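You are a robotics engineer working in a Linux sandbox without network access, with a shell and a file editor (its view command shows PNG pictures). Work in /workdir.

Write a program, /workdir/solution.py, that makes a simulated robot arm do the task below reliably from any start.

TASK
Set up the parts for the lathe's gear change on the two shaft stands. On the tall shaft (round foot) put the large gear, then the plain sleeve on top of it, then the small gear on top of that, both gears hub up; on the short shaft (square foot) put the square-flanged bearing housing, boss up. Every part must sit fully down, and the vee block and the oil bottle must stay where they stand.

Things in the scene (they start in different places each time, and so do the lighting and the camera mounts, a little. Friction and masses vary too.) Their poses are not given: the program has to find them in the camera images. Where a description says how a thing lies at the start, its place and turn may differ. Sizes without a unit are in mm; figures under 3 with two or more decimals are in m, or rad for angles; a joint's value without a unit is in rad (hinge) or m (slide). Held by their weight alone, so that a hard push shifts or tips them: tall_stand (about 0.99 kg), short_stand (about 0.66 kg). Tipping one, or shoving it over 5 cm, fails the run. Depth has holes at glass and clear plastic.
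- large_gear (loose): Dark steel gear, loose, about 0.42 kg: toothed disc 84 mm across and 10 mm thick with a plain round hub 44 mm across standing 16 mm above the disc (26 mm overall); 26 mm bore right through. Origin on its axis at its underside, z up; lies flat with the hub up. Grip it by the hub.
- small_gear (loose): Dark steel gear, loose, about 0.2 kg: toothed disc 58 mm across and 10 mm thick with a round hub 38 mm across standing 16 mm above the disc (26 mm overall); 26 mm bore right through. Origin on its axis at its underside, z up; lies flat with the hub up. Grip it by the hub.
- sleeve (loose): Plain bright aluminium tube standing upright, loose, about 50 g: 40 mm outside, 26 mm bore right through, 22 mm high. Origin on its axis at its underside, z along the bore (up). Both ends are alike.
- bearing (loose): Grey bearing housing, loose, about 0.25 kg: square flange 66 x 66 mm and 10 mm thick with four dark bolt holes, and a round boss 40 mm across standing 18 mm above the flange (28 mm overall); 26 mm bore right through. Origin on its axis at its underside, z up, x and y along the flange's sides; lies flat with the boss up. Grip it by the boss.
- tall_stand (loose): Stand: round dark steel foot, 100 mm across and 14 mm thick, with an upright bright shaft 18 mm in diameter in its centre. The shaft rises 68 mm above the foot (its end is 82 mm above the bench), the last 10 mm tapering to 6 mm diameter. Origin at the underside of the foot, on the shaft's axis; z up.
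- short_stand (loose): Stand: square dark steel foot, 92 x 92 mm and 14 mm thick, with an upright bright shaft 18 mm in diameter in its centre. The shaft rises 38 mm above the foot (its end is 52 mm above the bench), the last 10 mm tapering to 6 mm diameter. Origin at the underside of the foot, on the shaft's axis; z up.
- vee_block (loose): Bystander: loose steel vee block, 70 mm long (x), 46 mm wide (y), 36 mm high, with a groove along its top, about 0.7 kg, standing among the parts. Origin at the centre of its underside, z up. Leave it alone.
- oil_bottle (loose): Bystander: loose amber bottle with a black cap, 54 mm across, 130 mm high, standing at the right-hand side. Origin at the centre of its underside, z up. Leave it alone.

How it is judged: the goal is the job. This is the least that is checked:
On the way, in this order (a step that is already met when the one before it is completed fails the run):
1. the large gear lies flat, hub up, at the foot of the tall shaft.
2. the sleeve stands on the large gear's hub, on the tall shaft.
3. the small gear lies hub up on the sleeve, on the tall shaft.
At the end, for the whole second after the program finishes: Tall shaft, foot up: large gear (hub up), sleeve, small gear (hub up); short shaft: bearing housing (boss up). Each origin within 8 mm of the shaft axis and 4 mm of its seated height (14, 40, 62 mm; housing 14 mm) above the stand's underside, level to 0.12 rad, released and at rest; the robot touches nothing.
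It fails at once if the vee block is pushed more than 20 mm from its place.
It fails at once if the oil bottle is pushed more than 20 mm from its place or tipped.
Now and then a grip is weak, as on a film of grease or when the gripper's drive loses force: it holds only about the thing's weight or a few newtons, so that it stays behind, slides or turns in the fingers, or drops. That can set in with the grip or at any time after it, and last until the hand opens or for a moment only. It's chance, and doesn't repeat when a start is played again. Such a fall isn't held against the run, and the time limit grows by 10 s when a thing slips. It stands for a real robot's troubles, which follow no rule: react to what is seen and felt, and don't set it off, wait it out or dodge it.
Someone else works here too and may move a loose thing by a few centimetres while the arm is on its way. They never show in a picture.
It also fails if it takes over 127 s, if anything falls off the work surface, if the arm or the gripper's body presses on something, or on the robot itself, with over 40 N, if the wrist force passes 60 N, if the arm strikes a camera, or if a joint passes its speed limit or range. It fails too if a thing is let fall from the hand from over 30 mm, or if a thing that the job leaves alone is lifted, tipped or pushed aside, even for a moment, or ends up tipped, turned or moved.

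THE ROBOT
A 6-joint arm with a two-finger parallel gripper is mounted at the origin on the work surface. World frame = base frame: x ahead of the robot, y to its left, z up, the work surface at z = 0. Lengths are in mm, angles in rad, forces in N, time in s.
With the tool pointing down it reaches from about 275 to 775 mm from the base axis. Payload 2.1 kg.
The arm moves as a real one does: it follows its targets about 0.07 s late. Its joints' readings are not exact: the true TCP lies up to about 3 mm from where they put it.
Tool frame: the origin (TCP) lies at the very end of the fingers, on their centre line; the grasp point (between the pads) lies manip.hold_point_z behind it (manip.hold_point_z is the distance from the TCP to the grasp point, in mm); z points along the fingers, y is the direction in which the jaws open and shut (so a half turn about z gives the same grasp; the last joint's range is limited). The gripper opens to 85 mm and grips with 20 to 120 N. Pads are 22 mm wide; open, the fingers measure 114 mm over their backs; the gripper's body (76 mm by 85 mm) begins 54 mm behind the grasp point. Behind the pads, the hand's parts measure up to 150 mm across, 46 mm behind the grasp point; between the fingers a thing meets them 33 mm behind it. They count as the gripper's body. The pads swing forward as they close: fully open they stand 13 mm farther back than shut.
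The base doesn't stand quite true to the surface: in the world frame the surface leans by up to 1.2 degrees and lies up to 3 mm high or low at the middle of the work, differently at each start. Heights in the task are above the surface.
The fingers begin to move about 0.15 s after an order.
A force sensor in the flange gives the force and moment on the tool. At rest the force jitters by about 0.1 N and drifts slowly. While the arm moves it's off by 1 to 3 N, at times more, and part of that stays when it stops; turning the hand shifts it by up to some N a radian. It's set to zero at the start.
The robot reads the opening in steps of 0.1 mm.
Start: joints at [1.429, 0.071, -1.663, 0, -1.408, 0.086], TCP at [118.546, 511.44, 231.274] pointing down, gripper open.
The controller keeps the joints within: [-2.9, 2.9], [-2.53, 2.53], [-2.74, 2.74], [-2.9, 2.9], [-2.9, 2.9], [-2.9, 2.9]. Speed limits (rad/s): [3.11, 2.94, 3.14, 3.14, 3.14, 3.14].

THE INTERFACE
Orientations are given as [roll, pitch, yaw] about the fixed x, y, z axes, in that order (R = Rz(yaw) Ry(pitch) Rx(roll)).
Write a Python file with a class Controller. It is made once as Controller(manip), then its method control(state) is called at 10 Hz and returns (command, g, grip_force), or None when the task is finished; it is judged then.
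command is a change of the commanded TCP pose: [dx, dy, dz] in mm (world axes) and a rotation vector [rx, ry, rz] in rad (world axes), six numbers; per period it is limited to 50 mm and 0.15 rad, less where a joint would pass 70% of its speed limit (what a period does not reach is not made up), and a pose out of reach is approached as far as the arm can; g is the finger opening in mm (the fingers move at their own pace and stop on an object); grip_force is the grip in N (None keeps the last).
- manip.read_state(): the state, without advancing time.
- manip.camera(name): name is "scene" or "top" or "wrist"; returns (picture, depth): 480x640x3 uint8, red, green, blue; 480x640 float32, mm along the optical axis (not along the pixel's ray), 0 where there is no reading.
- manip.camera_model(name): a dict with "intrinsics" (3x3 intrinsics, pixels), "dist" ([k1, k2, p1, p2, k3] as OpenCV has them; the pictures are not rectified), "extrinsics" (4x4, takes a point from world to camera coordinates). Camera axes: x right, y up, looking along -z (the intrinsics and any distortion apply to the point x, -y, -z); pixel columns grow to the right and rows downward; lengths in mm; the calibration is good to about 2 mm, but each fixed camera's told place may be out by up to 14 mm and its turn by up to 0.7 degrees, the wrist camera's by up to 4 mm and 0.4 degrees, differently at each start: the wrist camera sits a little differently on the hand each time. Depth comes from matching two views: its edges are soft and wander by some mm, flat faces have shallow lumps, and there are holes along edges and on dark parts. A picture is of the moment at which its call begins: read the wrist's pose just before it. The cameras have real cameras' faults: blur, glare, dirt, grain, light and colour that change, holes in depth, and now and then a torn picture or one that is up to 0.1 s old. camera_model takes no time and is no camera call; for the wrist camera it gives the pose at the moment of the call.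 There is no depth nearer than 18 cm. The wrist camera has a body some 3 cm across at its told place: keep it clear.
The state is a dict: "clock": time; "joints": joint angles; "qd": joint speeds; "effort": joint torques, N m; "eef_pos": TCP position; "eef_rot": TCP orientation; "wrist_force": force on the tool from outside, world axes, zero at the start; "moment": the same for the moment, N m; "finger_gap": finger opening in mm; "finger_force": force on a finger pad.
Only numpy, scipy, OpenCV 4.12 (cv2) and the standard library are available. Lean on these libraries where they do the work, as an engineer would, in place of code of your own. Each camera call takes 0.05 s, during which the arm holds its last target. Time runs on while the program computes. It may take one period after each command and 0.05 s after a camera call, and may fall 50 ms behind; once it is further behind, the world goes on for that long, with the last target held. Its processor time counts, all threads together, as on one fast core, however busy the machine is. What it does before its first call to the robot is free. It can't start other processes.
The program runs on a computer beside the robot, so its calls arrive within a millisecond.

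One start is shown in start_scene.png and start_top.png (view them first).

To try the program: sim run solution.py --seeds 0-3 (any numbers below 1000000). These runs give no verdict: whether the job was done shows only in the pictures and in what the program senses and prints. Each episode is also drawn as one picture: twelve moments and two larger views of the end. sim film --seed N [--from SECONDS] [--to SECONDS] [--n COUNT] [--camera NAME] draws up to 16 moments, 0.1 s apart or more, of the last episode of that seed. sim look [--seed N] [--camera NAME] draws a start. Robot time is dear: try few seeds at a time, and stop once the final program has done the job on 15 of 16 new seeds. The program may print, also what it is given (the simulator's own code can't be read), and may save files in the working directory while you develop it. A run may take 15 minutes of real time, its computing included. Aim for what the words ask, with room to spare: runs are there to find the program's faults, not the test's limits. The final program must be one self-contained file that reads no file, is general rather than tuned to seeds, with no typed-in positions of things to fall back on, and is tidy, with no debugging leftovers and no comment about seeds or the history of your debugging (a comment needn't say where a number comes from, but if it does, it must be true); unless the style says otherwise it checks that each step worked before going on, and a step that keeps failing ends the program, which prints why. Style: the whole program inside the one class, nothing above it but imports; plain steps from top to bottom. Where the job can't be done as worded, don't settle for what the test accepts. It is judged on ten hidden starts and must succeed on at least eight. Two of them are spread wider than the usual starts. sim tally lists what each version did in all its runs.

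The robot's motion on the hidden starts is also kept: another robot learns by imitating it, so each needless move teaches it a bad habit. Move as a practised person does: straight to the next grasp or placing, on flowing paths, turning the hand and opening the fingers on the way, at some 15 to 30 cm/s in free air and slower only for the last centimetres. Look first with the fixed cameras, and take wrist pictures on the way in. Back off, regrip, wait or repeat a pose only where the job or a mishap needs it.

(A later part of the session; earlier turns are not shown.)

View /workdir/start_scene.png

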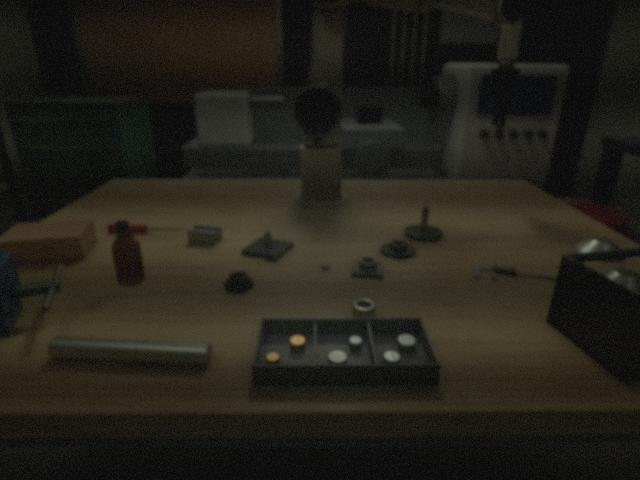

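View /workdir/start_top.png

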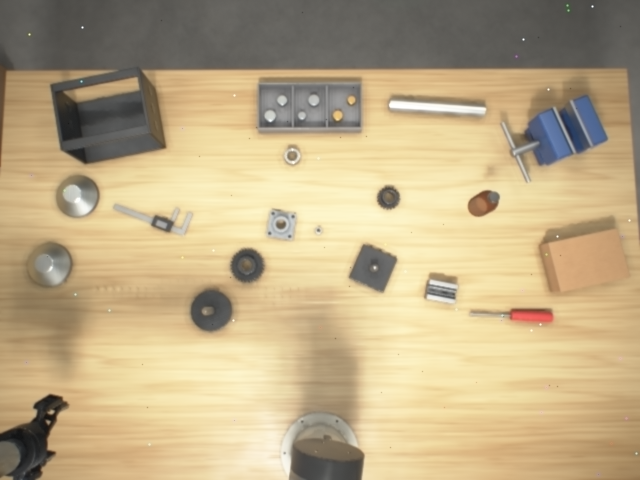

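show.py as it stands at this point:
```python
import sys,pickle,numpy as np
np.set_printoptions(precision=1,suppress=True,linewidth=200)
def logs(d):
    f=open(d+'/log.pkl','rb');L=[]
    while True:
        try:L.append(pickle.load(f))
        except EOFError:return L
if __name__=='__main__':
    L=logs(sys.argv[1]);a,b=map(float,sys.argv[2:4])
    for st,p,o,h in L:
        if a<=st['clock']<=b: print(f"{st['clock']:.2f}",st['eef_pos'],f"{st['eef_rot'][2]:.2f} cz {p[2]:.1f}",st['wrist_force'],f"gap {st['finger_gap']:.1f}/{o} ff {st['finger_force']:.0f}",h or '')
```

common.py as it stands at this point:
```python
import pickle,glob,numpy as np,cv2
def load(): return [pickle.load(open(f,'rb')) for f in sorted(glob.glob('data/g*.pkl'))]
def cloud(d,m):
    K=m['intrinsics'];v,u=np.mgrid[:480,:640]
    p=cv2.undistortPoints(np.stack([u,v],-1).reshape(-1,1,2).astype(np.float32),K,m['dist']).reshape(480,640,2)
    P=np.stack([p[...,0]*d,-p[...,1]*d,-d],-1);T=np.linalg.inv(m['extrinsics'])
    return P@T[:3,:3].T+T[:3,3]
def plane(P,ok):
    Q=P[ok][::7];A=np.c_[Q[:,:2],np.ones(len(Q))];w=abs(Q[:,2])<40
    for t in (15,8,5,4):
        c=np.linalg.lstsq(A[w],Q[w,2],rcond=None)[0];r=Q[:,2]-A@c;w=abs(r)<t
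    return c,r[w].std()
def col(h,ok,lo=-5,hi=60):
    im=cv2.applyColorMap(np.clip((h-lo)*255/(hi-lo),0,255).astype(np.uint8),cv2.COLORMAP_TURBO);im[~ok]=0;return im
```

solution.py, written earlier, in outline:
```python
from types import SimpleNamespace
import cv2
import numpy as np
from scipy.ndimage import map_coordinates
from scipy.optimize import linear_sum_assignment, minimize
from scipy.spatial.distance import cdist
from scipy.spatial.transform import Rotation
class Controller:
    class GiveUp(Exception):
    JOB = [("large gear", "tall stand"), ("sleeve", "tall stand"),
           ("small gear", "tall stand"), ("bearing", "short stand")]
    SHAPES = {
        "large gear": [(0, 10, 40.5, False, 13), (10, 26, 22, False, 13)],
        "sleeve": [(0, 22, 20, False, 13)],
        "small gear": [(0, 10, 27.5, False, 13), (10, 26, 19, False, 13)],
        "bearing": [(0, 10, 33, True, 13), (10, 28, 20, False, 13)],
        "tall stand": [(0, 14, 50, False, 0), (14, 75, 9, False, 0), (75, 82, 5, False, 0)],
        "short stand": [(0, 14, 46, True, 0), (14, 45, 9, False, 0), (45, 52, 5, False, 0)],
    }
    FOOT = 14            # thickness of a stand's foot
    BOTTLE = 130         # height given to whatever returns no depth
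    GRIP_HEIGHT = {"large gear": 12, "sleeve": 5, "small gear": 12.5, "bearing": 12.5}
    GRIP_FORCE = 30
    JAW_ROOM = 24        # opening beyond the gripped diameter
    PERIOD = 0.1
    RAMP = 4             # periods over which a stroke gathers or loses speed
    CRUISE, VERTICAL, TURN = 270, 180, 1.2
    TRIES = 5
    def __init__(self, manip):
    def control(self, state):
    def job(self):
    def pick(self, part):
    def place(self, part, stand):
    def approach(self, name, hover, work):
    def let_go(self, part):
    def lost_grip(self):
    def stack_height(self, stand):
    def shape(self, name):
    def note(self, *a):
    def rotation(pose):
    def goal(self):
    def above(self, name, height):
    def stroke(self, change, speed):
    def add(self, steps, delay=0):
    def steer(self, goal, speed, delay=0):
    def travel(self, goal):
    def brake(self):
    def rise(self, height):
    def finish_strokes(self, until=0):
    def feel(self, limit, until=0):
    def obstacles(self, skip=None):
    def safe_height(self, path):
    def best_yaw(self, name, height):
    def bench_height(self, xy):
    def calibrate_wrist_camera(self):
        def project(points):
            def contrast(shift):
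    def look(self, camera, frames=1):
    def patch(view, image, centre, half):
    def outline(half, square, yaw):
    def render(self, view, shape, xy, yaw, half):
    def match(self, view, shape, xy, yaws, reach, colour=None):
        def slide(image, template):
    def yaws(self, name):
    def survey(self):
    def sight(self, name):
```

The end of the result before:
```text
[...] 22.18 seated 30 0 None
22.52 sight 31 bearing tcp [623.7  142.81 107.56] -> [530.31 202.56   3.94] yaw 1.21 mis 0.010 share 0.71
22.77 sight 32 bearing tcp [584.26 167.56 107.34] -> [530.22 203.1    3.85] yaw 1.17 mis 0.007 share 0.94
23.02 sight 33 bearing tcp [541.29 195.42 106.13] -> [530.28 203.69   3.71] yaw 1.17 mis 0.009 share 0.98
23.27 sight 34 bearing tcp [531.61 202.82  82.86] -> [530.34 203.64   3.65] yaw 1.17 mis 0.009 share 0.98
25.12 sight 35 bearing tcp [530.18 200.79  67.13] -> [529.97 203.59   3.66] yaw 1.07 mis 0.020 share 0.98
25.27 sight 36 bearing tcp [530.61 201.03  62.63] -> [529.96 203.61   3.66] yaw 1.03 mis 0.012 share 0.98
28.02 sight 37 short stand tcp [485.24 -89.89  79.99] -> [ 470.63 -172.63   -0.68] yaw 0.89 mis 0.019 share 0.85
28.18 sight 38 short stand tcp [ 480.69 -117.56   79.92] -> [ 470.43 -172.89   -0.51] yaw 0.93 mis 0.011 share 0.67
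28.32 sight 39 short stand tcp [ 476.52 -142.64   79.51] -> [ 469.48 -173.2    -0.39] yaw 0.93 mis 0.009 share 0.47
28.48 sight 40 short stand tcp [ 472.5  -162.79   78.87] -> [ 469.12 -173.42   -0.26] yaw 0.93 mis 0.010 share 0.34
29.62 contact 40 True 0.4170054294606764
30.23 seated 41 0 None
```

```bash
cd /workdir; python3 show.py data/r798722512 0 17.5; cat data/r798820015/ev.txt
```

View /workdir/pics/film_16_0.png

```text
0.00 [118.5 511.2 230.9] 1.34 cz 230.9 [0. 0. 0.] gap 85.4/68 ff 0 
0.88 [119.1 510.5 230.8] 1.34 cz 230.9 [-0.3  0.4 -0.1] gap 85.4/68 ff 0 
0.97 [123.4 505.1 230.2] 1.34 cz 230.9 [-1.5  0.7 -0.6] gap 79.8/68 ff 0 
1.07 [134.6 492.1 230.1] 1.33 cz 230.9 [-0.8  1.8 -0. ] gap 68.4/68 ff 0 
1.18 [150.9 473.7 230.9] 1.32 cz 230.9 [ 0.  -0.4 -0. ] gap 68.1/68 ff 0 
1.27 [168.6 453.8 231.6] 1.31 cz 230.9 [-0.6  0.1  0.1] gap 68.1/68 ff 0 
1.38 [186.1 434.2 231.9] 1.30 cz 230.9 [ 0.1  1.7 -1.2] gap 68.1/68 ff 0 
1.48 [203.2 414.4 231.8] 1.29 cz 230.9 [0.3 0.5 0.3] gap 68.1/68 ff 0 
1.57 [220.4 394.6 231.8] 1.28 cz 230.9 [-0.2  0.6 -0.1] gap 68.1/68 ff 0 
1.68 [237.5 374.8 231.8] 1.27 cz 228.6 [ 0.2 -0.4 -0. ] gap 68.1/68 ff 0 
1.77 [254.7 355.  231.1] 1.25 cz 220.2 [ 0.2  1.5 -0.3] gap 68.1/68 ff 0 
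1.88 [271.9 335.3 226.9] 1.24 cz 205.8 [1.2 0.1 0.7] gap 68.1/68 ff 0 
1.98 [289.1 315.6 216.4] 1.23 cz 189.1 [ 0.9 -0.8  0.7] gap 68.1/68 ff 0 
2.08 [306.2 295.6 201.2] 1.22 cz 172.4 [ 0.9 -0.1  0. ] gap 68.1/68 ff 0 
2.17 [323.2 275.7 184.5] 1.21 cz 155.7 [-0.3  0.1  0.2] gap 68.1/68 ff 0 
2.27 [340.4 255.9 167.7] 1.20 cz 139.0 [2.1 0.8 0.8] gap 68.1/68 ff 0 
2.38 [357.5 236.1 151. ] 1.19 cz 122.3 [ 0.1 -0.5  0.2] gap 68.1/68 ff 0 
2.48 [374.7 216.3 134.3] 1.18 cz 105.8 [ 0.6  0.4 -0.1] gap 68.1/68 ff 0 
2.62 [391.3 195.7 116.4] 1.17 cz 89.6 [1.  0.6 0.9] gap 68.1/68 ff 0 
2.73 [405.1 178.2 101.4] 1.16 cz 73.4 [ 2.5  0.6 -1.5] gap 68.1/68 ff 0 
2.88 [415.  162.2  83.9] 1.15 cz 58.2 [ 1.9 -0.3  0.9] gap 68.1/68 ff 0 
3.02 [418.5 156.1  68.5] 1.14 cz 45.7 [ 1.8 -1.2  2.1] gap 68.1/68 ff 0 
3.12 [418.9 154.8  54.7] 1.14 cz 36.4 [ 1.9 -0.4 -0.3] gap 68.1/68 ff 0 
3.23 [418.  154.3  42.1] 1.14 cz 28.1 [ 1.6 -1.4  0.3] gap 68.1/68 ff 0 
3.33 [418.1 154.3  33.2] 1.14 cz 21.0 [ 2.4 -1.2 -0.1] gap 68.1/68 ff 0 
3.42 [418.3 154.4  25.7] 1.14 cz 16.9 [ 1.3 -0.5  0.5] gap 68.1/32 ff 0 
3.52 [418.1 154.2  19.6] 1.14 cz 15.7 [ 2.1 -0.2 -0.5] gap 68.1/32 ff 0 
3.62 [418.  154.1  16.4] 1.14 cz 15.7 [ 1.5 -0.6 -0.8] gap 62.2/32 ff 0 
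3.73 [418.3 154.2  16.1] 1.14 cz 15.7 [ 1.4 -0.6 -0.2] gap 47.5/32 ff 0 
3.83 [418.5 154.2  16.3] 1.14 cz 15.7 [-0.2 -1.4  4.3] gap 41.9/32 ff 30 
3.92 [418.5 154.2  16.4] 1.14 cz 18.0 [ 0.1 -1.2  4.3] gap 41.9/32 ff 30 large gear
4.03 [418.4 154.2  16.7] 1.14 cz 26.0 [ 1.8 -0.1 -4.1] gap 41.8/32 ff 31 large gear
4.12 [416.8 153.5  19.8] 1.14 cz 39.9 [ 1.5 -1.4 -5.2] gap 41.8/32 ff 31 large gear
4.22 [417.8 153.5  30.3] 1.14 cz 56.0 [ 1.3 -1.6 -4.5] gap 41.8/32 ff 31 large gear
4.33 [426.5 154.   47.1] 1.14 cz 72.2 [-0.3 -0.2 -4. ] gap 41.8/32 ff 31 large gear
4.42 [444.7 153.6  65.3] 1.13 cz 88.3 [-0.5 -0.2 -3.9] gap 41.8/32 ff 31 large gear
4.53 [470.1 151.7  81.7] 1.12 cz 102.2 [ 2.2  1.  -4.5] gap 41.8/32 ff 31 large gear
4.62 [497.5 149.2  96.2] 1.11 cz 110.2 [ 3.2 -1.4 -3.9] gap 41.8/32 ff 31 large gear
4.72 [525.  147.1 108. ] 1.09 cz 112.5 [ 2.4 -0.6 -3.3] gap 41.8/32 ff 31 large gear
4.83 [552.4 145.1 114.2] 1.08 cz 112.2 [ 2.5 -0.5 -4.2] gap 41.8/32 ff 31 large gear
4.97 [578.  142.2 113. ] 1.07 cz 111.4 [-1.1 -1.7 -5.1] gap 41.8/32 ff 31 large gear
5.12 [602.8 140.9 113.1] 1.06 cz 110.7 [-1.8 -1.2 -5.4] gap 41.8/32 ff 31 large gear
5.28 [620.3 139.7 111.5] 1.05 cz 109.2 [ 1.1 -1.6 -4.8] gap 41.8/32 ff 31 large gear
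5.42 [628.1 138.8 110.4] 1.04 cz 104.3 [ 2.3 -0.8 -4.1] gap 41.8/32 ff 31 large gear
5.53 [629.  138.3 108.8] 1.04 cz 96.0 [ 2.4 -1.4 -3. ] gap 41.8/32 ff 31 large gear
5.62 [630.  138.7 103.6] 1.04 cz 86.3 [ 2.4 -0.4 -2.9] gap 41.8/32 ff 31 large gear
5.72 [629.5 138.5  93.7] 1.04 cz 76.5 [ 3.5 -1.6 -2.7] gap 41.8/32 ff 31 large gear
5.83 [629.  138.4  82.8] 1.04 cz 66.8 [ 2.9 -1.4 -3.6] gap 41.8/32 ff 31 large gear
5.92 [628.8 138.6  72.7] 1.04 cz 57.1 [ 3.3 -0.9 -2.6] gap 41.8/32 ff 31 large gear
6.03 [628.8 138.9  63.1] 1.04 cz 48.2 [ 2.6 -0.3 -3. ] gap 41.8/32 ff 31 large gear
6.12 [628.7 139.1  53.7] 1.04 cz 41.3 [ 2.5 -0.5 -3.7] gap 41.8/32 ff 31 large gear
6.22 [628.5 139.2  45.4] 1.04 cz 36.5 [ 2.  -1.8 -3.9] gap 41.8/32 ff 31 large gear
6.33 [628.5 139.3  39.3] 1.04 cz 32.9 [ 2.1 -1.1 -3.2] gap 41.8/32 ff 31 large gear
6.42 [628.6 139.4  35.3] 1.04 cz 30.4 [ 2.1 -0.9 -4.2] gap 41.8/32 ff 31 large gear
6.53 [628.7 139.5  32.4] 1.04 cz 28.9 [ 2.2 -1.2 -3.9] gap 41.8/32 ff 31 large gear
6.62 [628.7 139.5  30.2] 1.04 cz 27.7 [ 2.2 -0.7 -3.6] gap 41.8/32 ff 31 large gear
6.72 [628.8 139.6  29.1] 1.04 cz 29.1 [ 0.8 -0.6  9.4] gap 41.8/68 ff 32 
6.83 [628.8 139.6  29.2] 1.04 cz 29.1 [ 1.1 -1.5  7.1] gap 41.8/68 ff 32 
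6.92 [628.8 139.7  29.2] 1.04 cz 29.1 [ 2.7 -0.3  0.9] gap 47.8/68 ff 0 
7.03 [628.8 139.7  29.2] 1.04 cz 31.3 [ 2.7 -0.6  0.1] gap 62.3/68 ff 0 
7.12 [628.4 139.6  29.5] 1.04 cz 39.0 [ 2.3 -0.6  0.2] gap 67.9/68 ff 0 
7.22 [627.9 139.6  33.3] 1.04 cz 52.4 [ 2.7 -0.6 -0.8] gap 67.9/68 ff 0 
7.33 [628.1 139.6  43.5] 1.04 cz 67.8 [ 3.3 -0.6 -0.8] gap 68.1/68 ff 0 
7.42 [628.8 139.9  59. ] 1.04 cz 83.3 [ 1.8 -0.1 -0.1] gap 68.1/68 ff 0 
7.53 [629.3 139.8  75.5] 1.04 cz 96.7 [ 2.9 -0.2 -0.2] gap 68.1/64 ff 0 
7.67 [629.4 139.3  90.5] 1.04 cz 104.4 [ 1.8 -0.6 -1. ] gap 68.1/64 ff 0 
7.78 [629.1 138.2  99.9] 1.04 cz 106.5 [ 2.6 -0.2 -0. ] gap 64.2/64 ff 0 
7.88 [630.2 134.6 106.5] 1.00 cz 106.5 [3.3 0.5 0.9] gap 64.1/64 ff 0 
7.97 [631.6 125.9 108.3] 0.93 cz 106.5 [ 2.9 -1.   0. ] gap 64.1/64 ff 0 
8.07 [632.9 112.4 107.8] 0.82 cz 106.5 [ 4.4 -0.3 -0.4] gap 64.1/64 ff 0 
8.18 [634.3  97.7 107.6] 0.70 cz 106.5 [ 4.2 -1.7  0.2] gap 64.1/64 ff 0 
8.28 [636.   83.2 107.7] 0.58 cz 106.5 [ 6.4 -3.4 -0. ] gap 64.1/64 ff 0 
8.38 [637.7  69.  107.7] 0.47 cz 106.5 [ 6.  -5.7 -0.1] gap 64.1/64 ff 0 
8.47 [639.1  54.7 107.7] 0.35 cz 106.5 [ 5.9 -5.9  0.6] gap 64.1/64 ff 0 
8.57 [640.9  40.5 108. ] 0.23 cz 106.5 [ 7.8 -7.1 -1.3] gap 64.1/64 ff 0 
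8.68 [642.6  26.3 108.1] 0.11 cz 106.5 [ 8.2 -8.6 -1. ] gap 64.1/64 ff 0 
8.78 [644.2  12.1 108. ] -0.00 cz 106.5 [10.1 -9.  -0.1] gap 64.1/64 ff 0 
8.88 [645.9  -2.1 108. ] -0.12 cz 106.7 [  7.3 -10.1  -1.5] gap 64.1/64 ff 0 
9.03 [647.4 -16.9 107.9] -0.24 cz 107.1 [  7.4 -10.8   0.8] gap 64.1/64 ff 0 
9.12 [648.7 -30.1 108.4] -0.36 cz 107.5 [  7.8 -12.3   1. ] gap 64.1/64 ff 0 
9.28 [649.4 -45.1 108.6] -0.48 cz 105.5 [  7.  -12.5   0.4] gap 64.1/64 ff 0 
9.38 [650.8 -58.1 108.7] -0.59 cz 97.6 [  6.2 -14.3   0.6] gap 64.1/64 ff 0 
9.53 [652.  -73.5 104.6] -0.71 cz 84.0 [  5.6 -14.1   0.1] gap 64.1/64 ff 0 
9.62 [654.  -86.2  95.4] -0.82 cz 68.2 [  7.3 -16.1   1.5] gap 64.1/64 ff 0 
9.78 [654.9 -98.1  79.5] -0.91 cz 53.5 [  4.6 -16.3   0.7] gap 64.1/64 ff 0 
9.93 [ 655.2 -103.1   64. ] -0.95 cz 41.6 [  4.2 -16.7   0.2] gap 64.1/64 ff 0 
10.03 [ 654.9 -103.8   50.5] -0.96 cz 32.7 [  3.8 -15.7  -1.6] gap 64.1/64 ff 0 
10.12 [ 653.6 -103.7   38.1] -0.96 cz 24.7 [  4.4 -16.4  -1.1] gap 64.1/64 ff 0 
10.22 [ 653.6 -103.8   29.6] -0.96 cz 16.7 [  3.  -16.5   0.2] gap 64.1/64 ff 0 
10.32 [ 654.1 -103.8   22.2] -0.96 cz 9.8 [  4.4 -17.1   0.3] gap 64.1/64 ff 0 
10.43 [ 654.  -103.8   14.4] -0.96 cz 5.8 [  4.4 -17.    0.2] gap 64.1/28 ff 0 
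10.53 [ 653.6 -103.7    8.1] -0.96 cz 4.7 [  3.9 -17.3   0. ] gap 64.1/28 ff 0 
10.62 [ 653.5 -103.7    5.2] -0.96 cz 4.7 [  4.2 -17.3  -0.1] gap 58.2/28 ff 0 
10.72 [ 653.8 -103.7    4.9] -0.96 cz 4.7 [  4.  -17.4  -0.1] gap 43.3/28 ff 0 
10.82 [ 653.9 -103.8    5.2] -0.96 cz 4.7 [  3.2 -17.2   3.4] gap 38.8/28 ff 30 
10.93 [ 653.9 -103.7    5.2] -0.96 cz 7.0 [  3.2 -17.    3.6] gap 38.8/28 ff 30 sleeve
11.03 [ 653.9 -103.7    5.4] -0.96 cz 15.5 [  4.3 -17.2  -0.4] gap 38.8/28 ff 11 sleeve
11.12 [ 652.6 -103.6    8.8] -0.96 cz 30.1 [  3.5 -17.5  -1.1] gap 38.9/28 ff 1 sleeve
11.22 [ 652.4 -103.5   19.7] -0.96 cz 47.1 [  3.9 -16.7  -1. ] gap 38.9/28 ff 0 sleeve
11.32 [ 653.6 -103.4   37.1] -0.96 cz 57.3 [  2.7 -17.7  -0.6] gap 28.5/64 ff 0 
11.43 [ 654.9 -102.8   53.6] -0.96 cz 61.6 [  4.5 -18.6  -1.2] gap 28.0/64 ff 0 
11.53 [ 654.7 -100.7   61.7] -0.95 cz 61.6 [  4.  -17.2  -0.1] gap 33.9/64 ff 0 
11.62 [654.1 -99.9  63.1] -0.95 cz 62.7 [  3.9 -17.    0. ] gap 48.8/64 ff 0 
11.72 [653.6 -99.9  62.7] -0.95 cz 65.6 [  4.4 -17.2   0.1] gap 62.9/64 ff 0 
11.88 [ 653.1 -100.    63.2] -0.96 cz 66.8 [  3.9 -17.5  -0.8] gap 64.1/64 ff 0 
11.97 [ 653.1 -100.7   65.5] -0.98 cz 61.7 [  4.3 -17.8  -0.6] gap 64.1/64 ff 0 
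12.12 [ 653.8 -102.5   66.4] -1.02 cz 51.5 [  4.1 -17.7   0.3] gap 64.1/64 ff 0 
12.28 [ 654.1 -103.7   59.6] -1.04 cz 41.3 [  3.1 -16.7   0.6] gap 64.1/64 ff 0 
12.38 [ 653.4 -103.9   48.7] -1.05 cz 32.7 [  3.  -17.4  -0.6] gap 64.1/64 ff 0 
12.47 [ 652.3 -103.9   37.5] -1.05 cz 24.7 [  2.6 -17.1   0.4] gap 64.1/64 ff 0 
12.57 [ 652.3 -103.9   29.1] -1.05 cz 16.7 [  3.4 -16.8   0. ] gap 64.1/64 ff 0 
12.68 [ 652.7 -103.9   21.7] -1.05 cz 9.8 [  3.  -17.9  -0.2] gap 64.1/64 ff 0 
12.78 [ 652.7 -103.9   14.1] -1.05 cz 5.8 [  3.3 -17.3  -0.5] gap 64.1/28 ff 0 
12.88 [ 652.4 -103.7    8. ] -1.05 cz 4.7 [  2.9 -17.5  -0.1] gap 64.1/28 ff 0 
12.97 [ 652.4 -103.5    5.1] -1.05 cz 4.7 [  3.6 -17.9  -0.1] gap 58.2/28 ff 0 
13.07 [ 652.7 -103.4    4.8] -1.05 cz 4.7 [  3.6 -17.8  -0.3] gap 43.3/28 ff 0 
13.18 [ 652.8 -103.4    5.1] -1.05 cz 4.7 [  2.8 -18.3   2.8] gap 38.5/28 ff 30 
13.28 [ 652.8 -103.4    5.1] -1.05 cz 7.0 [  3.  -18.3   2.9] gap 38.5/28 ff 30 sleeve
13.38 [ 652.8 -103.4    5.4] -1.05 cz 15.5 [  3.7 -17.6  -0.6] gap 38.5/28 ff 30 sleeve
13.47 [ 651.6 -103.2    8.8] -1.05 cz 30.1 [  2.4 -17.3  -1.2] gap 38.5/28 ff 30 sleeve
13.57 [ 651.4 -103.2   19.7] -1.05 cz 47.1 [  3.3 -17.8  -2.1] gap 38.5/28 ff 30 sleeve
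13.68 [ 652.5 -103.2   37. ] -1.05 cz 64.0 [  3.8 -17.3  -0.5] gap 38.5/28 ff 30 sleeve
13.78 [ 653.1 -102.1   55.3] -1.05 cz 81.0 [  3.2 -18.4   0.5] gap 38.5/28 ff 30 sleeve
13.88 [652.2 -95.3  72. ] -1.03 cz 95.6 [  2.3 -18.2  -1.6] gap 38.5/28 ff 30 sleeve
13.97 [651.2 -78.1  88.5] -1.00 cz 104.1 [  2.2 -18.3   2.5] gap 38.5/28 ff 30 sleeve
14.07 [649.2 -52.4 101.6] -0.95 cz 106.4 [  4.9 -16.5   1.8] gap 38.5/28 ff 30 sleeve
14.18 [646.8 -24.5 108.4] -0.89 cz 106.4 [  4.1 -15.7   0.5] gap 38.5/28 ff 30 sleeve
14.28 [643.7   2.8 109.5] -0.83 cz 106.4 [  5.2 -17.4  -0.6] gap 38.5/28 ff 30 sleeve
14.38 [640.3  29.6 108.8] -0.78 cz 106.5 [  5.6 -17.6   0.1] gap 38.5/28 ff 30 sleeve
14.53 [637.6  56.7 108.2] -0.72 cz 106.3 [  6.3 -16.8   0.1] gap 38.5/28 ff 30 sleeve
14.62 [635.   80.4 107.8] -0.67 cz 105.4 [  5.8 -16.2  -0.8] gap 38.5/28 ff 30 sleeve
14.78 [632.1 107.2 107.6] -0.61 cz 104.3 [  6.9 -16.3   0.9] gap 38.5/28 ff 30 sleeve
14.93 [629.6 125.4 106.2] -0.57 cz 102.1 [  6.5 -15.8  -1.2] gap 38.5/28 ff 30 sleeve
15.07 [629.1 135.  104. ] -0.56 cz 96.9 [  6.2 -14.2   0.1] gap 38.5/28 ff 30 sleeve
15.18 [630. 137. 101.] -0.55 cz 87.8 [  6.4 -13.8   0.1] gap 38.5/28 ff 30 sleeve
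15.28 [630.6 137.1  94.7] -0.55 cz 77.3 [  6.9 -14.1  -0.2] gap 38.5/28 ff 30 sleeve
15.38 [630.1 137.   84.5] -0.55 cz 67.7 [  7.1 -14.9   0. ] gap 38.5/28 ff 30 sleeve
15.47 [629.5 137.1  73.5] -0.55 cz 60.5 [  6.5 -14.3  -0.4] gap 38.5/28 ff 30 sleeve
15.57 [629.3 137.4  64.4] -0.55 cz 55.6 [  6.5 -14.9  -0.2] gap 38.5/28 ff 30 sleeve
15.68 [629.3 137.7  58.2] -0.55 cz 52.0 [  7.5 -14.2  -0.7] gap 38.5/28 ff 30 sleeve
15.78 [629.5 137.9  54.3] -0.55 cz 49.4 [  6.8 -13.8  -0.7] gap 38.5/28 ff 30 sleeve
15.88 [629.6 138.   51.4] -0.55 cz 47.9 [  6.6 -14.1  -0.3] gap 38.5/28 ff 30 sleeve
15.97 [629.6 138.1  49.3] -0.55 cz 46.8 [  6.5 -13.5  -0.5] gap 38.5/28 ff 30 sleeve
16.07 [629.7 138.2  48. ] -0.55 cz 45.8 [  6.7 -14.    0.1] gap 38.5/28 ff 30 sleeve
16.18 [629.8 138.2  47.8] -0.55 cz 47.8 [  3.8 -14.8  12.8] gap 38.5/64 ff 31 
16.27 [629.9 138.2  47.8] -0.55 cz 47.8 [  4.3 -15.4  11.1] gap 38.5/64 ff 31 
16.38 [629.9 138.3  47.9] -0.55 cz 47.8 [  6.4 -14.2   0.6] gap 44.3/64 ff 0 
16.48 [629.7 138.3  47.9] -0.55 cz 49.9 [  6.6 -13.8   0.1] gap 58.9/64 ff 0 
16.57 [629.2 138.2  48. ] -0.55 cz 57.2 [  6.5 -14.   -0.3] gap 63.9/64 ff 0 
16.68 [628.7 138.1  51.3] -0.55 cz 69.9 [  6.2 -13.6  -0.4] gap 64.1/64 ff 0 
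16.77 [628.8 138.2  61.1] -0.55 cz 84.5 [  6.  -14.   -0.5] gap 64.1/64 ff 0 
16.88 [629.4 138.4  76. ] -0.55 cz 97.2 [  7.2 -14.4   0. ] gap 64.1/62 ff 0 
17.02 [629.9 138.2  91.6] -0.55 cz 104.5 [  6.3 -14.    0.2] gap 64.1/62 ff 0 
17.12 [629.1 136.6 100.4] -0.55 cz 106.6 [  6.5 -13.3   1.3] gap 62.1/62 ff 0 
17.23 [628.1 130.2 106.7] -0.52 cz 106.6 [  7.6 -13.4  -0.1] gap 62.1/62 ff 0 
17.32 [622.8 113.9 107.6] -0.47 cz 106.6 [  6.3 -12.   -0.2] gap 62.1/62 ff 0 
17.43 [615.7  89.9 107.3] -0.41 cz 106.6 [  6.4 -11.9  -1.7] gap 62.1/62 ff 0 
0.00 calib 0 [-2.74 -1.77 -0.58] -0.844853
0.00 survey [0.11 0.23 0.12 0.12 0.05 0.08]
1.72 sight 2 large gear tcp [269.38 423.37 145.17] -> [347.11 368.78   1.01] yaw 0.00 mis 0.017 share 0.92
1.97 sight 3 large gear tcp [313.07 397.65 109.47] -> [347.07 368.08   1.06] yaw 0.00 mis 0.019 share 0.86
2.12 sight 4 large gear tcp [333.42 382.07  87.59] -> [347.11 367.74   1.04] yaw 0.00 mis 0.016 share 0.92
2.27 sight 5 large gear tcp [344.23 373.05  68.63] -> [347.3  367.43   1.03] yaw 0.00 mis 0.017 share 0.95
5.02 sight 6 tall stand tcp [408.2   33.34 112.09] -> [435.7  -87.55   0.46] yaw 0.00 mis 0.023 share 0.87
5.27 sight 7 tall stand tcp [420.49 -20.93 112.56] -> [436.6  -89.45   0.46] yaw 0.00 mis 0.006 share 0.67
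5.42 sight 8 tall stand tcp [428.24 -52.89 110.92] -> [435.62 -90.24   0.47] yaw 0.00 mis 0.006 share 0.47
5.57 sight 9 tall stand tcp [434.74 -76.15 109.8 ] -> [435.27 -90.67   0.47] yaw 0.00 mis 0.024 share 0.36
7.02 contact 9 True 0.20810361642525876
7.82 seated 10 2286 [-0.88 -0.32  0.04]
8.97 sight 11 sleeve tcp [481.84 107.7  105.27] -> [513.3  192.27  -1.43] yaw 0.00 mis 0.021 share 0.97
9.22 sight 12 sleeve tcp [494.94 153.72 101.43] -> [513.89 192.46  -1.6 ] yaw 0.00 mis 0.029 share 0.98
9.47 sight 13 sleeve tcp [510.   185.48  76.31] -> [514.63 192.41  -1.75] yaw 0.00 mis 0.018 share 0.96
11.92 sight 14 tall stand tcp [460.09  -9.91 105.01] -> [436.36 -90.43   0.35] yaw 0.00 mis 0.003 share 0.46
12.07 sight 15 tall stand tcp [453.36 -36.33 104.99] -> [436.08 -90.8    0.36] yaw 0.00 mis 0.005 share 0.55
12.22 sight 16 tall stand tcp [446.67 -60.35 103.99] -> [435.8  -90.67   0.42] yaw 0.00 mis 0.006 share 0.60
12.37 sight 17 tall stand tcp [441.44 -79.49 103.14] -> [435.68 -90.93   0.46] yaw 0.00 mis 0.006 share 0.67
13.52 contact 17 True 0.28664728517782834
14.22 seated 18 0 None
15.37 sight 19 small gear tcp [600.86  40.62 104.62] -> [694.64  92.15  -5.11] yaw 0.00 mis 0.037 share 0.95
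15.62 sight 20 small gear tcp [644.47  71.12 101.93] -> [695.49  91.77  -4.95] yaw 0.00 mis 0.033 share 0.97
15.87 sight 21 small gear tcp [685.11  89.56  74.89] -> [696.15  91.36  -4.97] yaw 0.00 mis 0.030 share 0.94
18.22 sight 22 tall stand tcp [505.1  -43.62 110.57] -> [436.81 -92.14   0.32] yaw 0.00 mis 0.006 share 0.12
18.37 sight 23 tall stand tcp [484.45 -59.26 111.46] -> [437.81 -90.6    0.31] yaw 0.00 mis 0.030 share 0.13
18.52 sight 24 tall stand tcp [463.86 -73.59 110.43] -> [435.79 -91.36   0.39] yaw 0.00 mis 0.014 share 0.31
18.67 sight 25 tall stand tcp [448.79 -84.96 110.44] -> [435.74 -91.21   0.42] yaw 0.00 mis 0.014 share 0.51
19.62 contact 25 True 0.7077909806699694
20.12 seated 26 0 None
21.07 sight 27 bearing tcp [584.63 -96.93 105.07] -> [ 672.98 -112.9    -4.57] yaw 1.15 mis 0.021 share 0.98
21.32 sight 28 bearing tcp [ 636.04 -100.35   93.52] -> [ 673.38 -113.62   -4.7 ] yaw 1.19 mis 0.010 share 0.98
21.47 sight 29 bearing tcp [ 655.87 -104.21   72.69] -> [ 673.38 -113.91   -4.71] yaw 1.19 mis 0.010 share 0.98
21.62 sight 30 bearing tcp [ 669.31 -109.63   58.13] -> [ 673.57 -114.16   -4.79] yaw 1.19 mis 0.011 share 0.97
23.57 sight 31 short stand tcp [ 564.57 -192.8   105.56] -> [ 517.05 -263.84   -1.42] yaw 1.35 mis 0.571 share 0.12
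23.82 sight 32 short stand tcp [ 520.31 -222.56  104.15] -> [ 504.13 -261.12   -1.11] yaw -0.10 mis 0.010 share 0.28
24.07 sight 33 short stand tcp [ 498.52 -243.28  101.23] -> [ 503.51 -261.37   -1.1 ] yaw -0.10 mis 0.007 share 0.43
24.22 sight 34 short stand tcp [ 499.08 -250.25   91.64] -> [ 503.56 -261.39   -1.13] yaw -0.10 mis 0.009 share 0.43
25.37 contact 34 True 0.2299615220863238
25.97 seated 35 0 None
```

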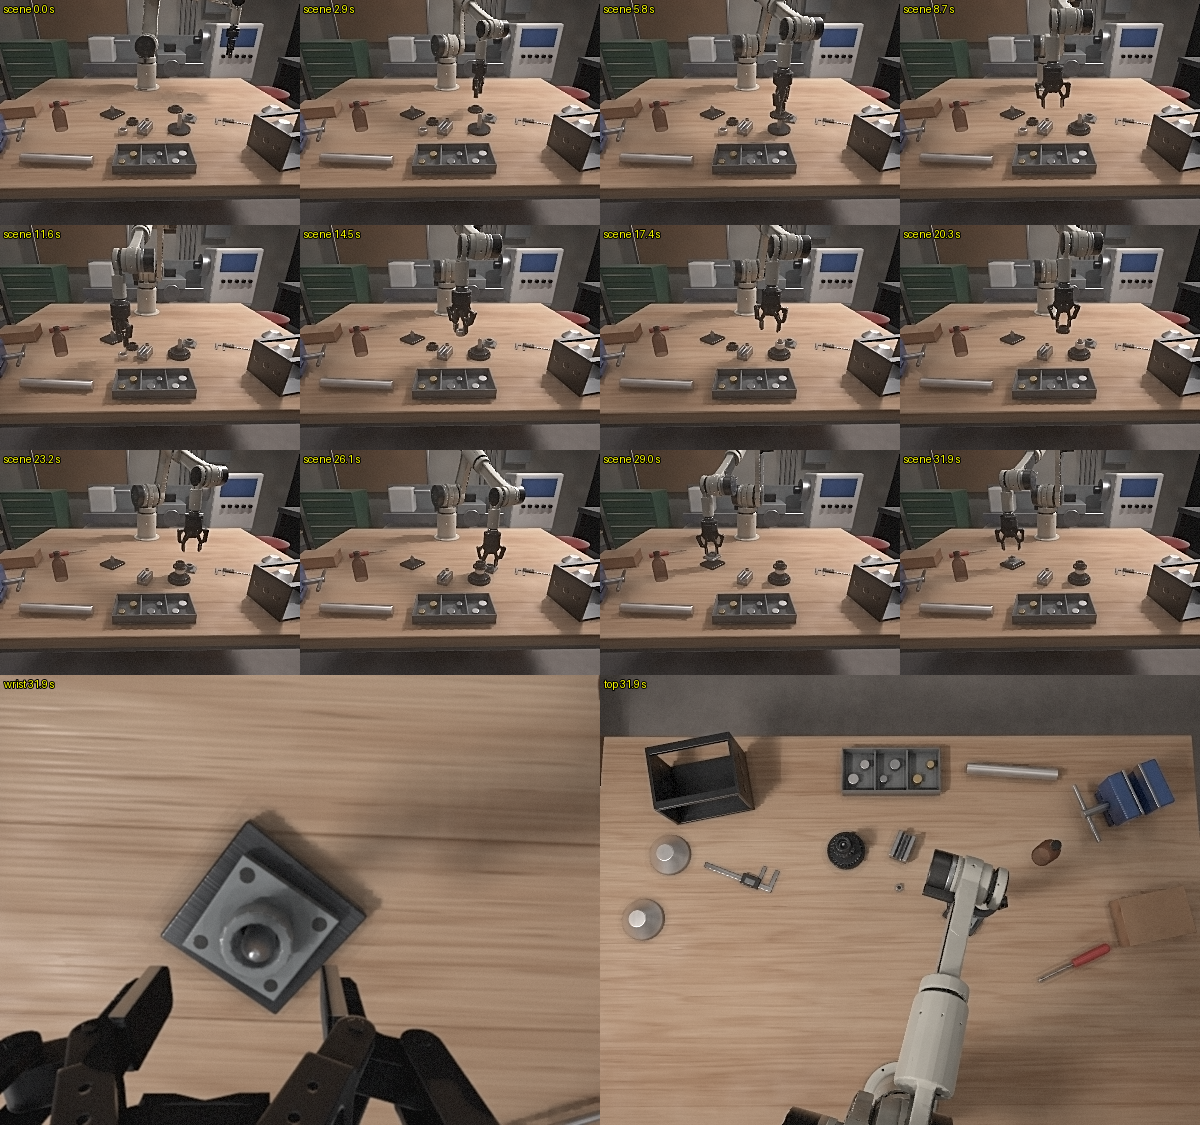

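```bash
cd /workdir; cat > t5.py <<'E'
from show import *
from scipy.optimize import least_squares
S=[l[0] for d in ('data/r798722512','data/r798820015') for l in logs(d)]+[l[0] for l in pickle.load(open('data/x0.pkl','rb'))[0]]
q=np.array([s['joints'] for s in S]);P=np.array([s['eef_pos'] for s in S]);r=np.hypot(*P[:,:2].T)
a=q[:,1];b=q[:,1]+q[:,2];c=b+q[:,4]
B=np.c_[np.ones(len(a)),np.sin(a),np.cos(a),np.sin(b),np.cos(b),np.sin(c),np.cos(c)]
for y in(r,P[:,2]):
    w=np.linalg.lstsq(B,y,rcond=None)[0];print(w,(B@w-y).std())
for i in np.argsort(r)[[0,-1,-30]]:print(r[i],P[i],q[i].round(2).tolist())
E
python3 t5.py
cat > off.py <<'E'
from common import *
from types import SimpleNamespace
import solution
cv2.setNumThreads(1)
np.set_printoptions(precision=3,suppress=True,linewidth=200)
R={}
def view(f):
    d=pickle.load(open(f,'rb'));v=SimpleNamespace(**d);v.depth=d['depth'].astype(np.float32)/20
    if v.cam not in R:
        px=np.mgrid[:480,:640][::-1].reshape(2,-1).T.astype(np.float32)
        R[v.cam]=np.dstack([cv2.undistortPoints(px[:,None],v.model['intrinsics'],v.model['dist']).reshape(480,640,2),np.ones((480,640),np.float32)])
    v.rays=R[v.cam];v.height=(v.depth*(v.rays@v.turn[2])+v.eye[2]).astype(np.float32);v.height[v.depth==0]=np.nan
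    v.rgb=cv2.imdecode(v.rgb,1);return v
def sheet(fs,out,n=4):
    ims=[]
    for f in fs:
        v=view(f);im=np.vstack([v.rgb,col(np.nan_to_num(v.height[::2,::2]),v.depth[::2,::2]>0,-5,90)]);cv2.putText(im,f[-8:-4],(5,20),0,.6,(255,255,255));ims.append(im)
    ims+=[ims[0]*0]*(-len(ims)%n)
    cv2.imwrite(out,np.vstack([np.hstack(ims[i:i+n]) for i in range(0,len(ims),n)]))
E
cat > t6.py <<'E'
from off import *
c=solution.Controller(None)
for f,n,xy in [('data/r798820015/v020.pkl','small gear',(695.5,91.8)),('data/r798722512/v024.pkl','small gear',(564,-67)),('data/r798722512/v003.pkl','large gear',(418,154)),('data/r798722512/v013.pkl','sleeve',(654,-103))]:
    v=view(f);xy=np.array(xy,float)
    for blur in(.6,.9,1.3):
      v.blur=blur;o=[]
      for dr in(-2,-1,0,1):
        s=[list(l) for l in c.SHAPES[n]];s[0][2]+=dr;o.append(c.match(v,s,xy,[0],6).misfit)
      print(n,blur,np.array(o))
    v.blur=.9;print({k:round(float(c.match(v,s,xy,c.yaws(k),10).misfit),2) for k,s in c.SHAPES.items()})
sheet([f'data/r798722512/v{i:03}.pkl' for i in(4,8,9,21,22,29,40,41)],'pics/s.png')
E
python3 t6.py
```

View /workdir/pics/s.png

```text
[288.3 185.2 294.5  22.1 223.4 123.4  14.5] 3.777051709403661
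[ 238.9 -667.5 -100.2  114.5  505.2  110.5 -280.3] 5.116286441957844
353.4390187185734 [311.5 167.  192.2] [0.62, -0.44, -2.19, 0.0, -1.39, 0.11]
702.7248014644524 [696.6  92.3  45.3] [0.19, 0.74, -1.2, 0.0, -1.22, -0.45]
693.5903000553569 [648.2 246.8 150.1] [0.43, 0.61, -1.17, -0.0, -1.37, 0.07]
small gear 0.6 [0.052 0.041 0.038 0.043]
small gear 0.9 [0.047 0.036 0.033 0.039]
small gear 1.3 [0.046 0.035 0.032 0.039]
{'large gear': 0.35, 'sleeve': 0.2, 'small gear': 0.03, 'bearing': 0.25, 'tall stand': 0.75, 'short stand': 0.75}
small gear 0.6 [0.051 0.039 0.031 0.027]
small gear 0.9 [0.044 0.032 0.025 0.023]
small gear 1.3 [0.04  0.028 0.022 0.021]
{'large gear': 0.28, 'sleeve': 0.19, 'small gear': 0.03, 'bearing': 0.19, 'tall stand': 0.76, 'short stand': 0.66}
large gear 0.6 [0.041 0.029 0.022 0.02 ]
large gear 0.9 [0.037 0.025 0.018 0.017]
large gear 1.3 [0.035 0.023 0.016 0.015]
{'large gear': 0.02, 'sleeve': 0.6, 'small gear': 0.35, 'bearing': 0.09, 'tall stand': 0.59, 'short stand': 0.44}
sleeve 0.6 [0.168 0.038 0.031 0.1  ]
sleeve 0.9 [0.155 0.033 0.026 0.09 ]
sleeve 1.3 [0.153 0.035 0.027 0.085]
{'large gear': 0.48, 'sleeve': 0.03, 'small gear': 0.16, 'bearing': 0.36, 'tall stand': 0.79, 'short stand': 0.78}
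```

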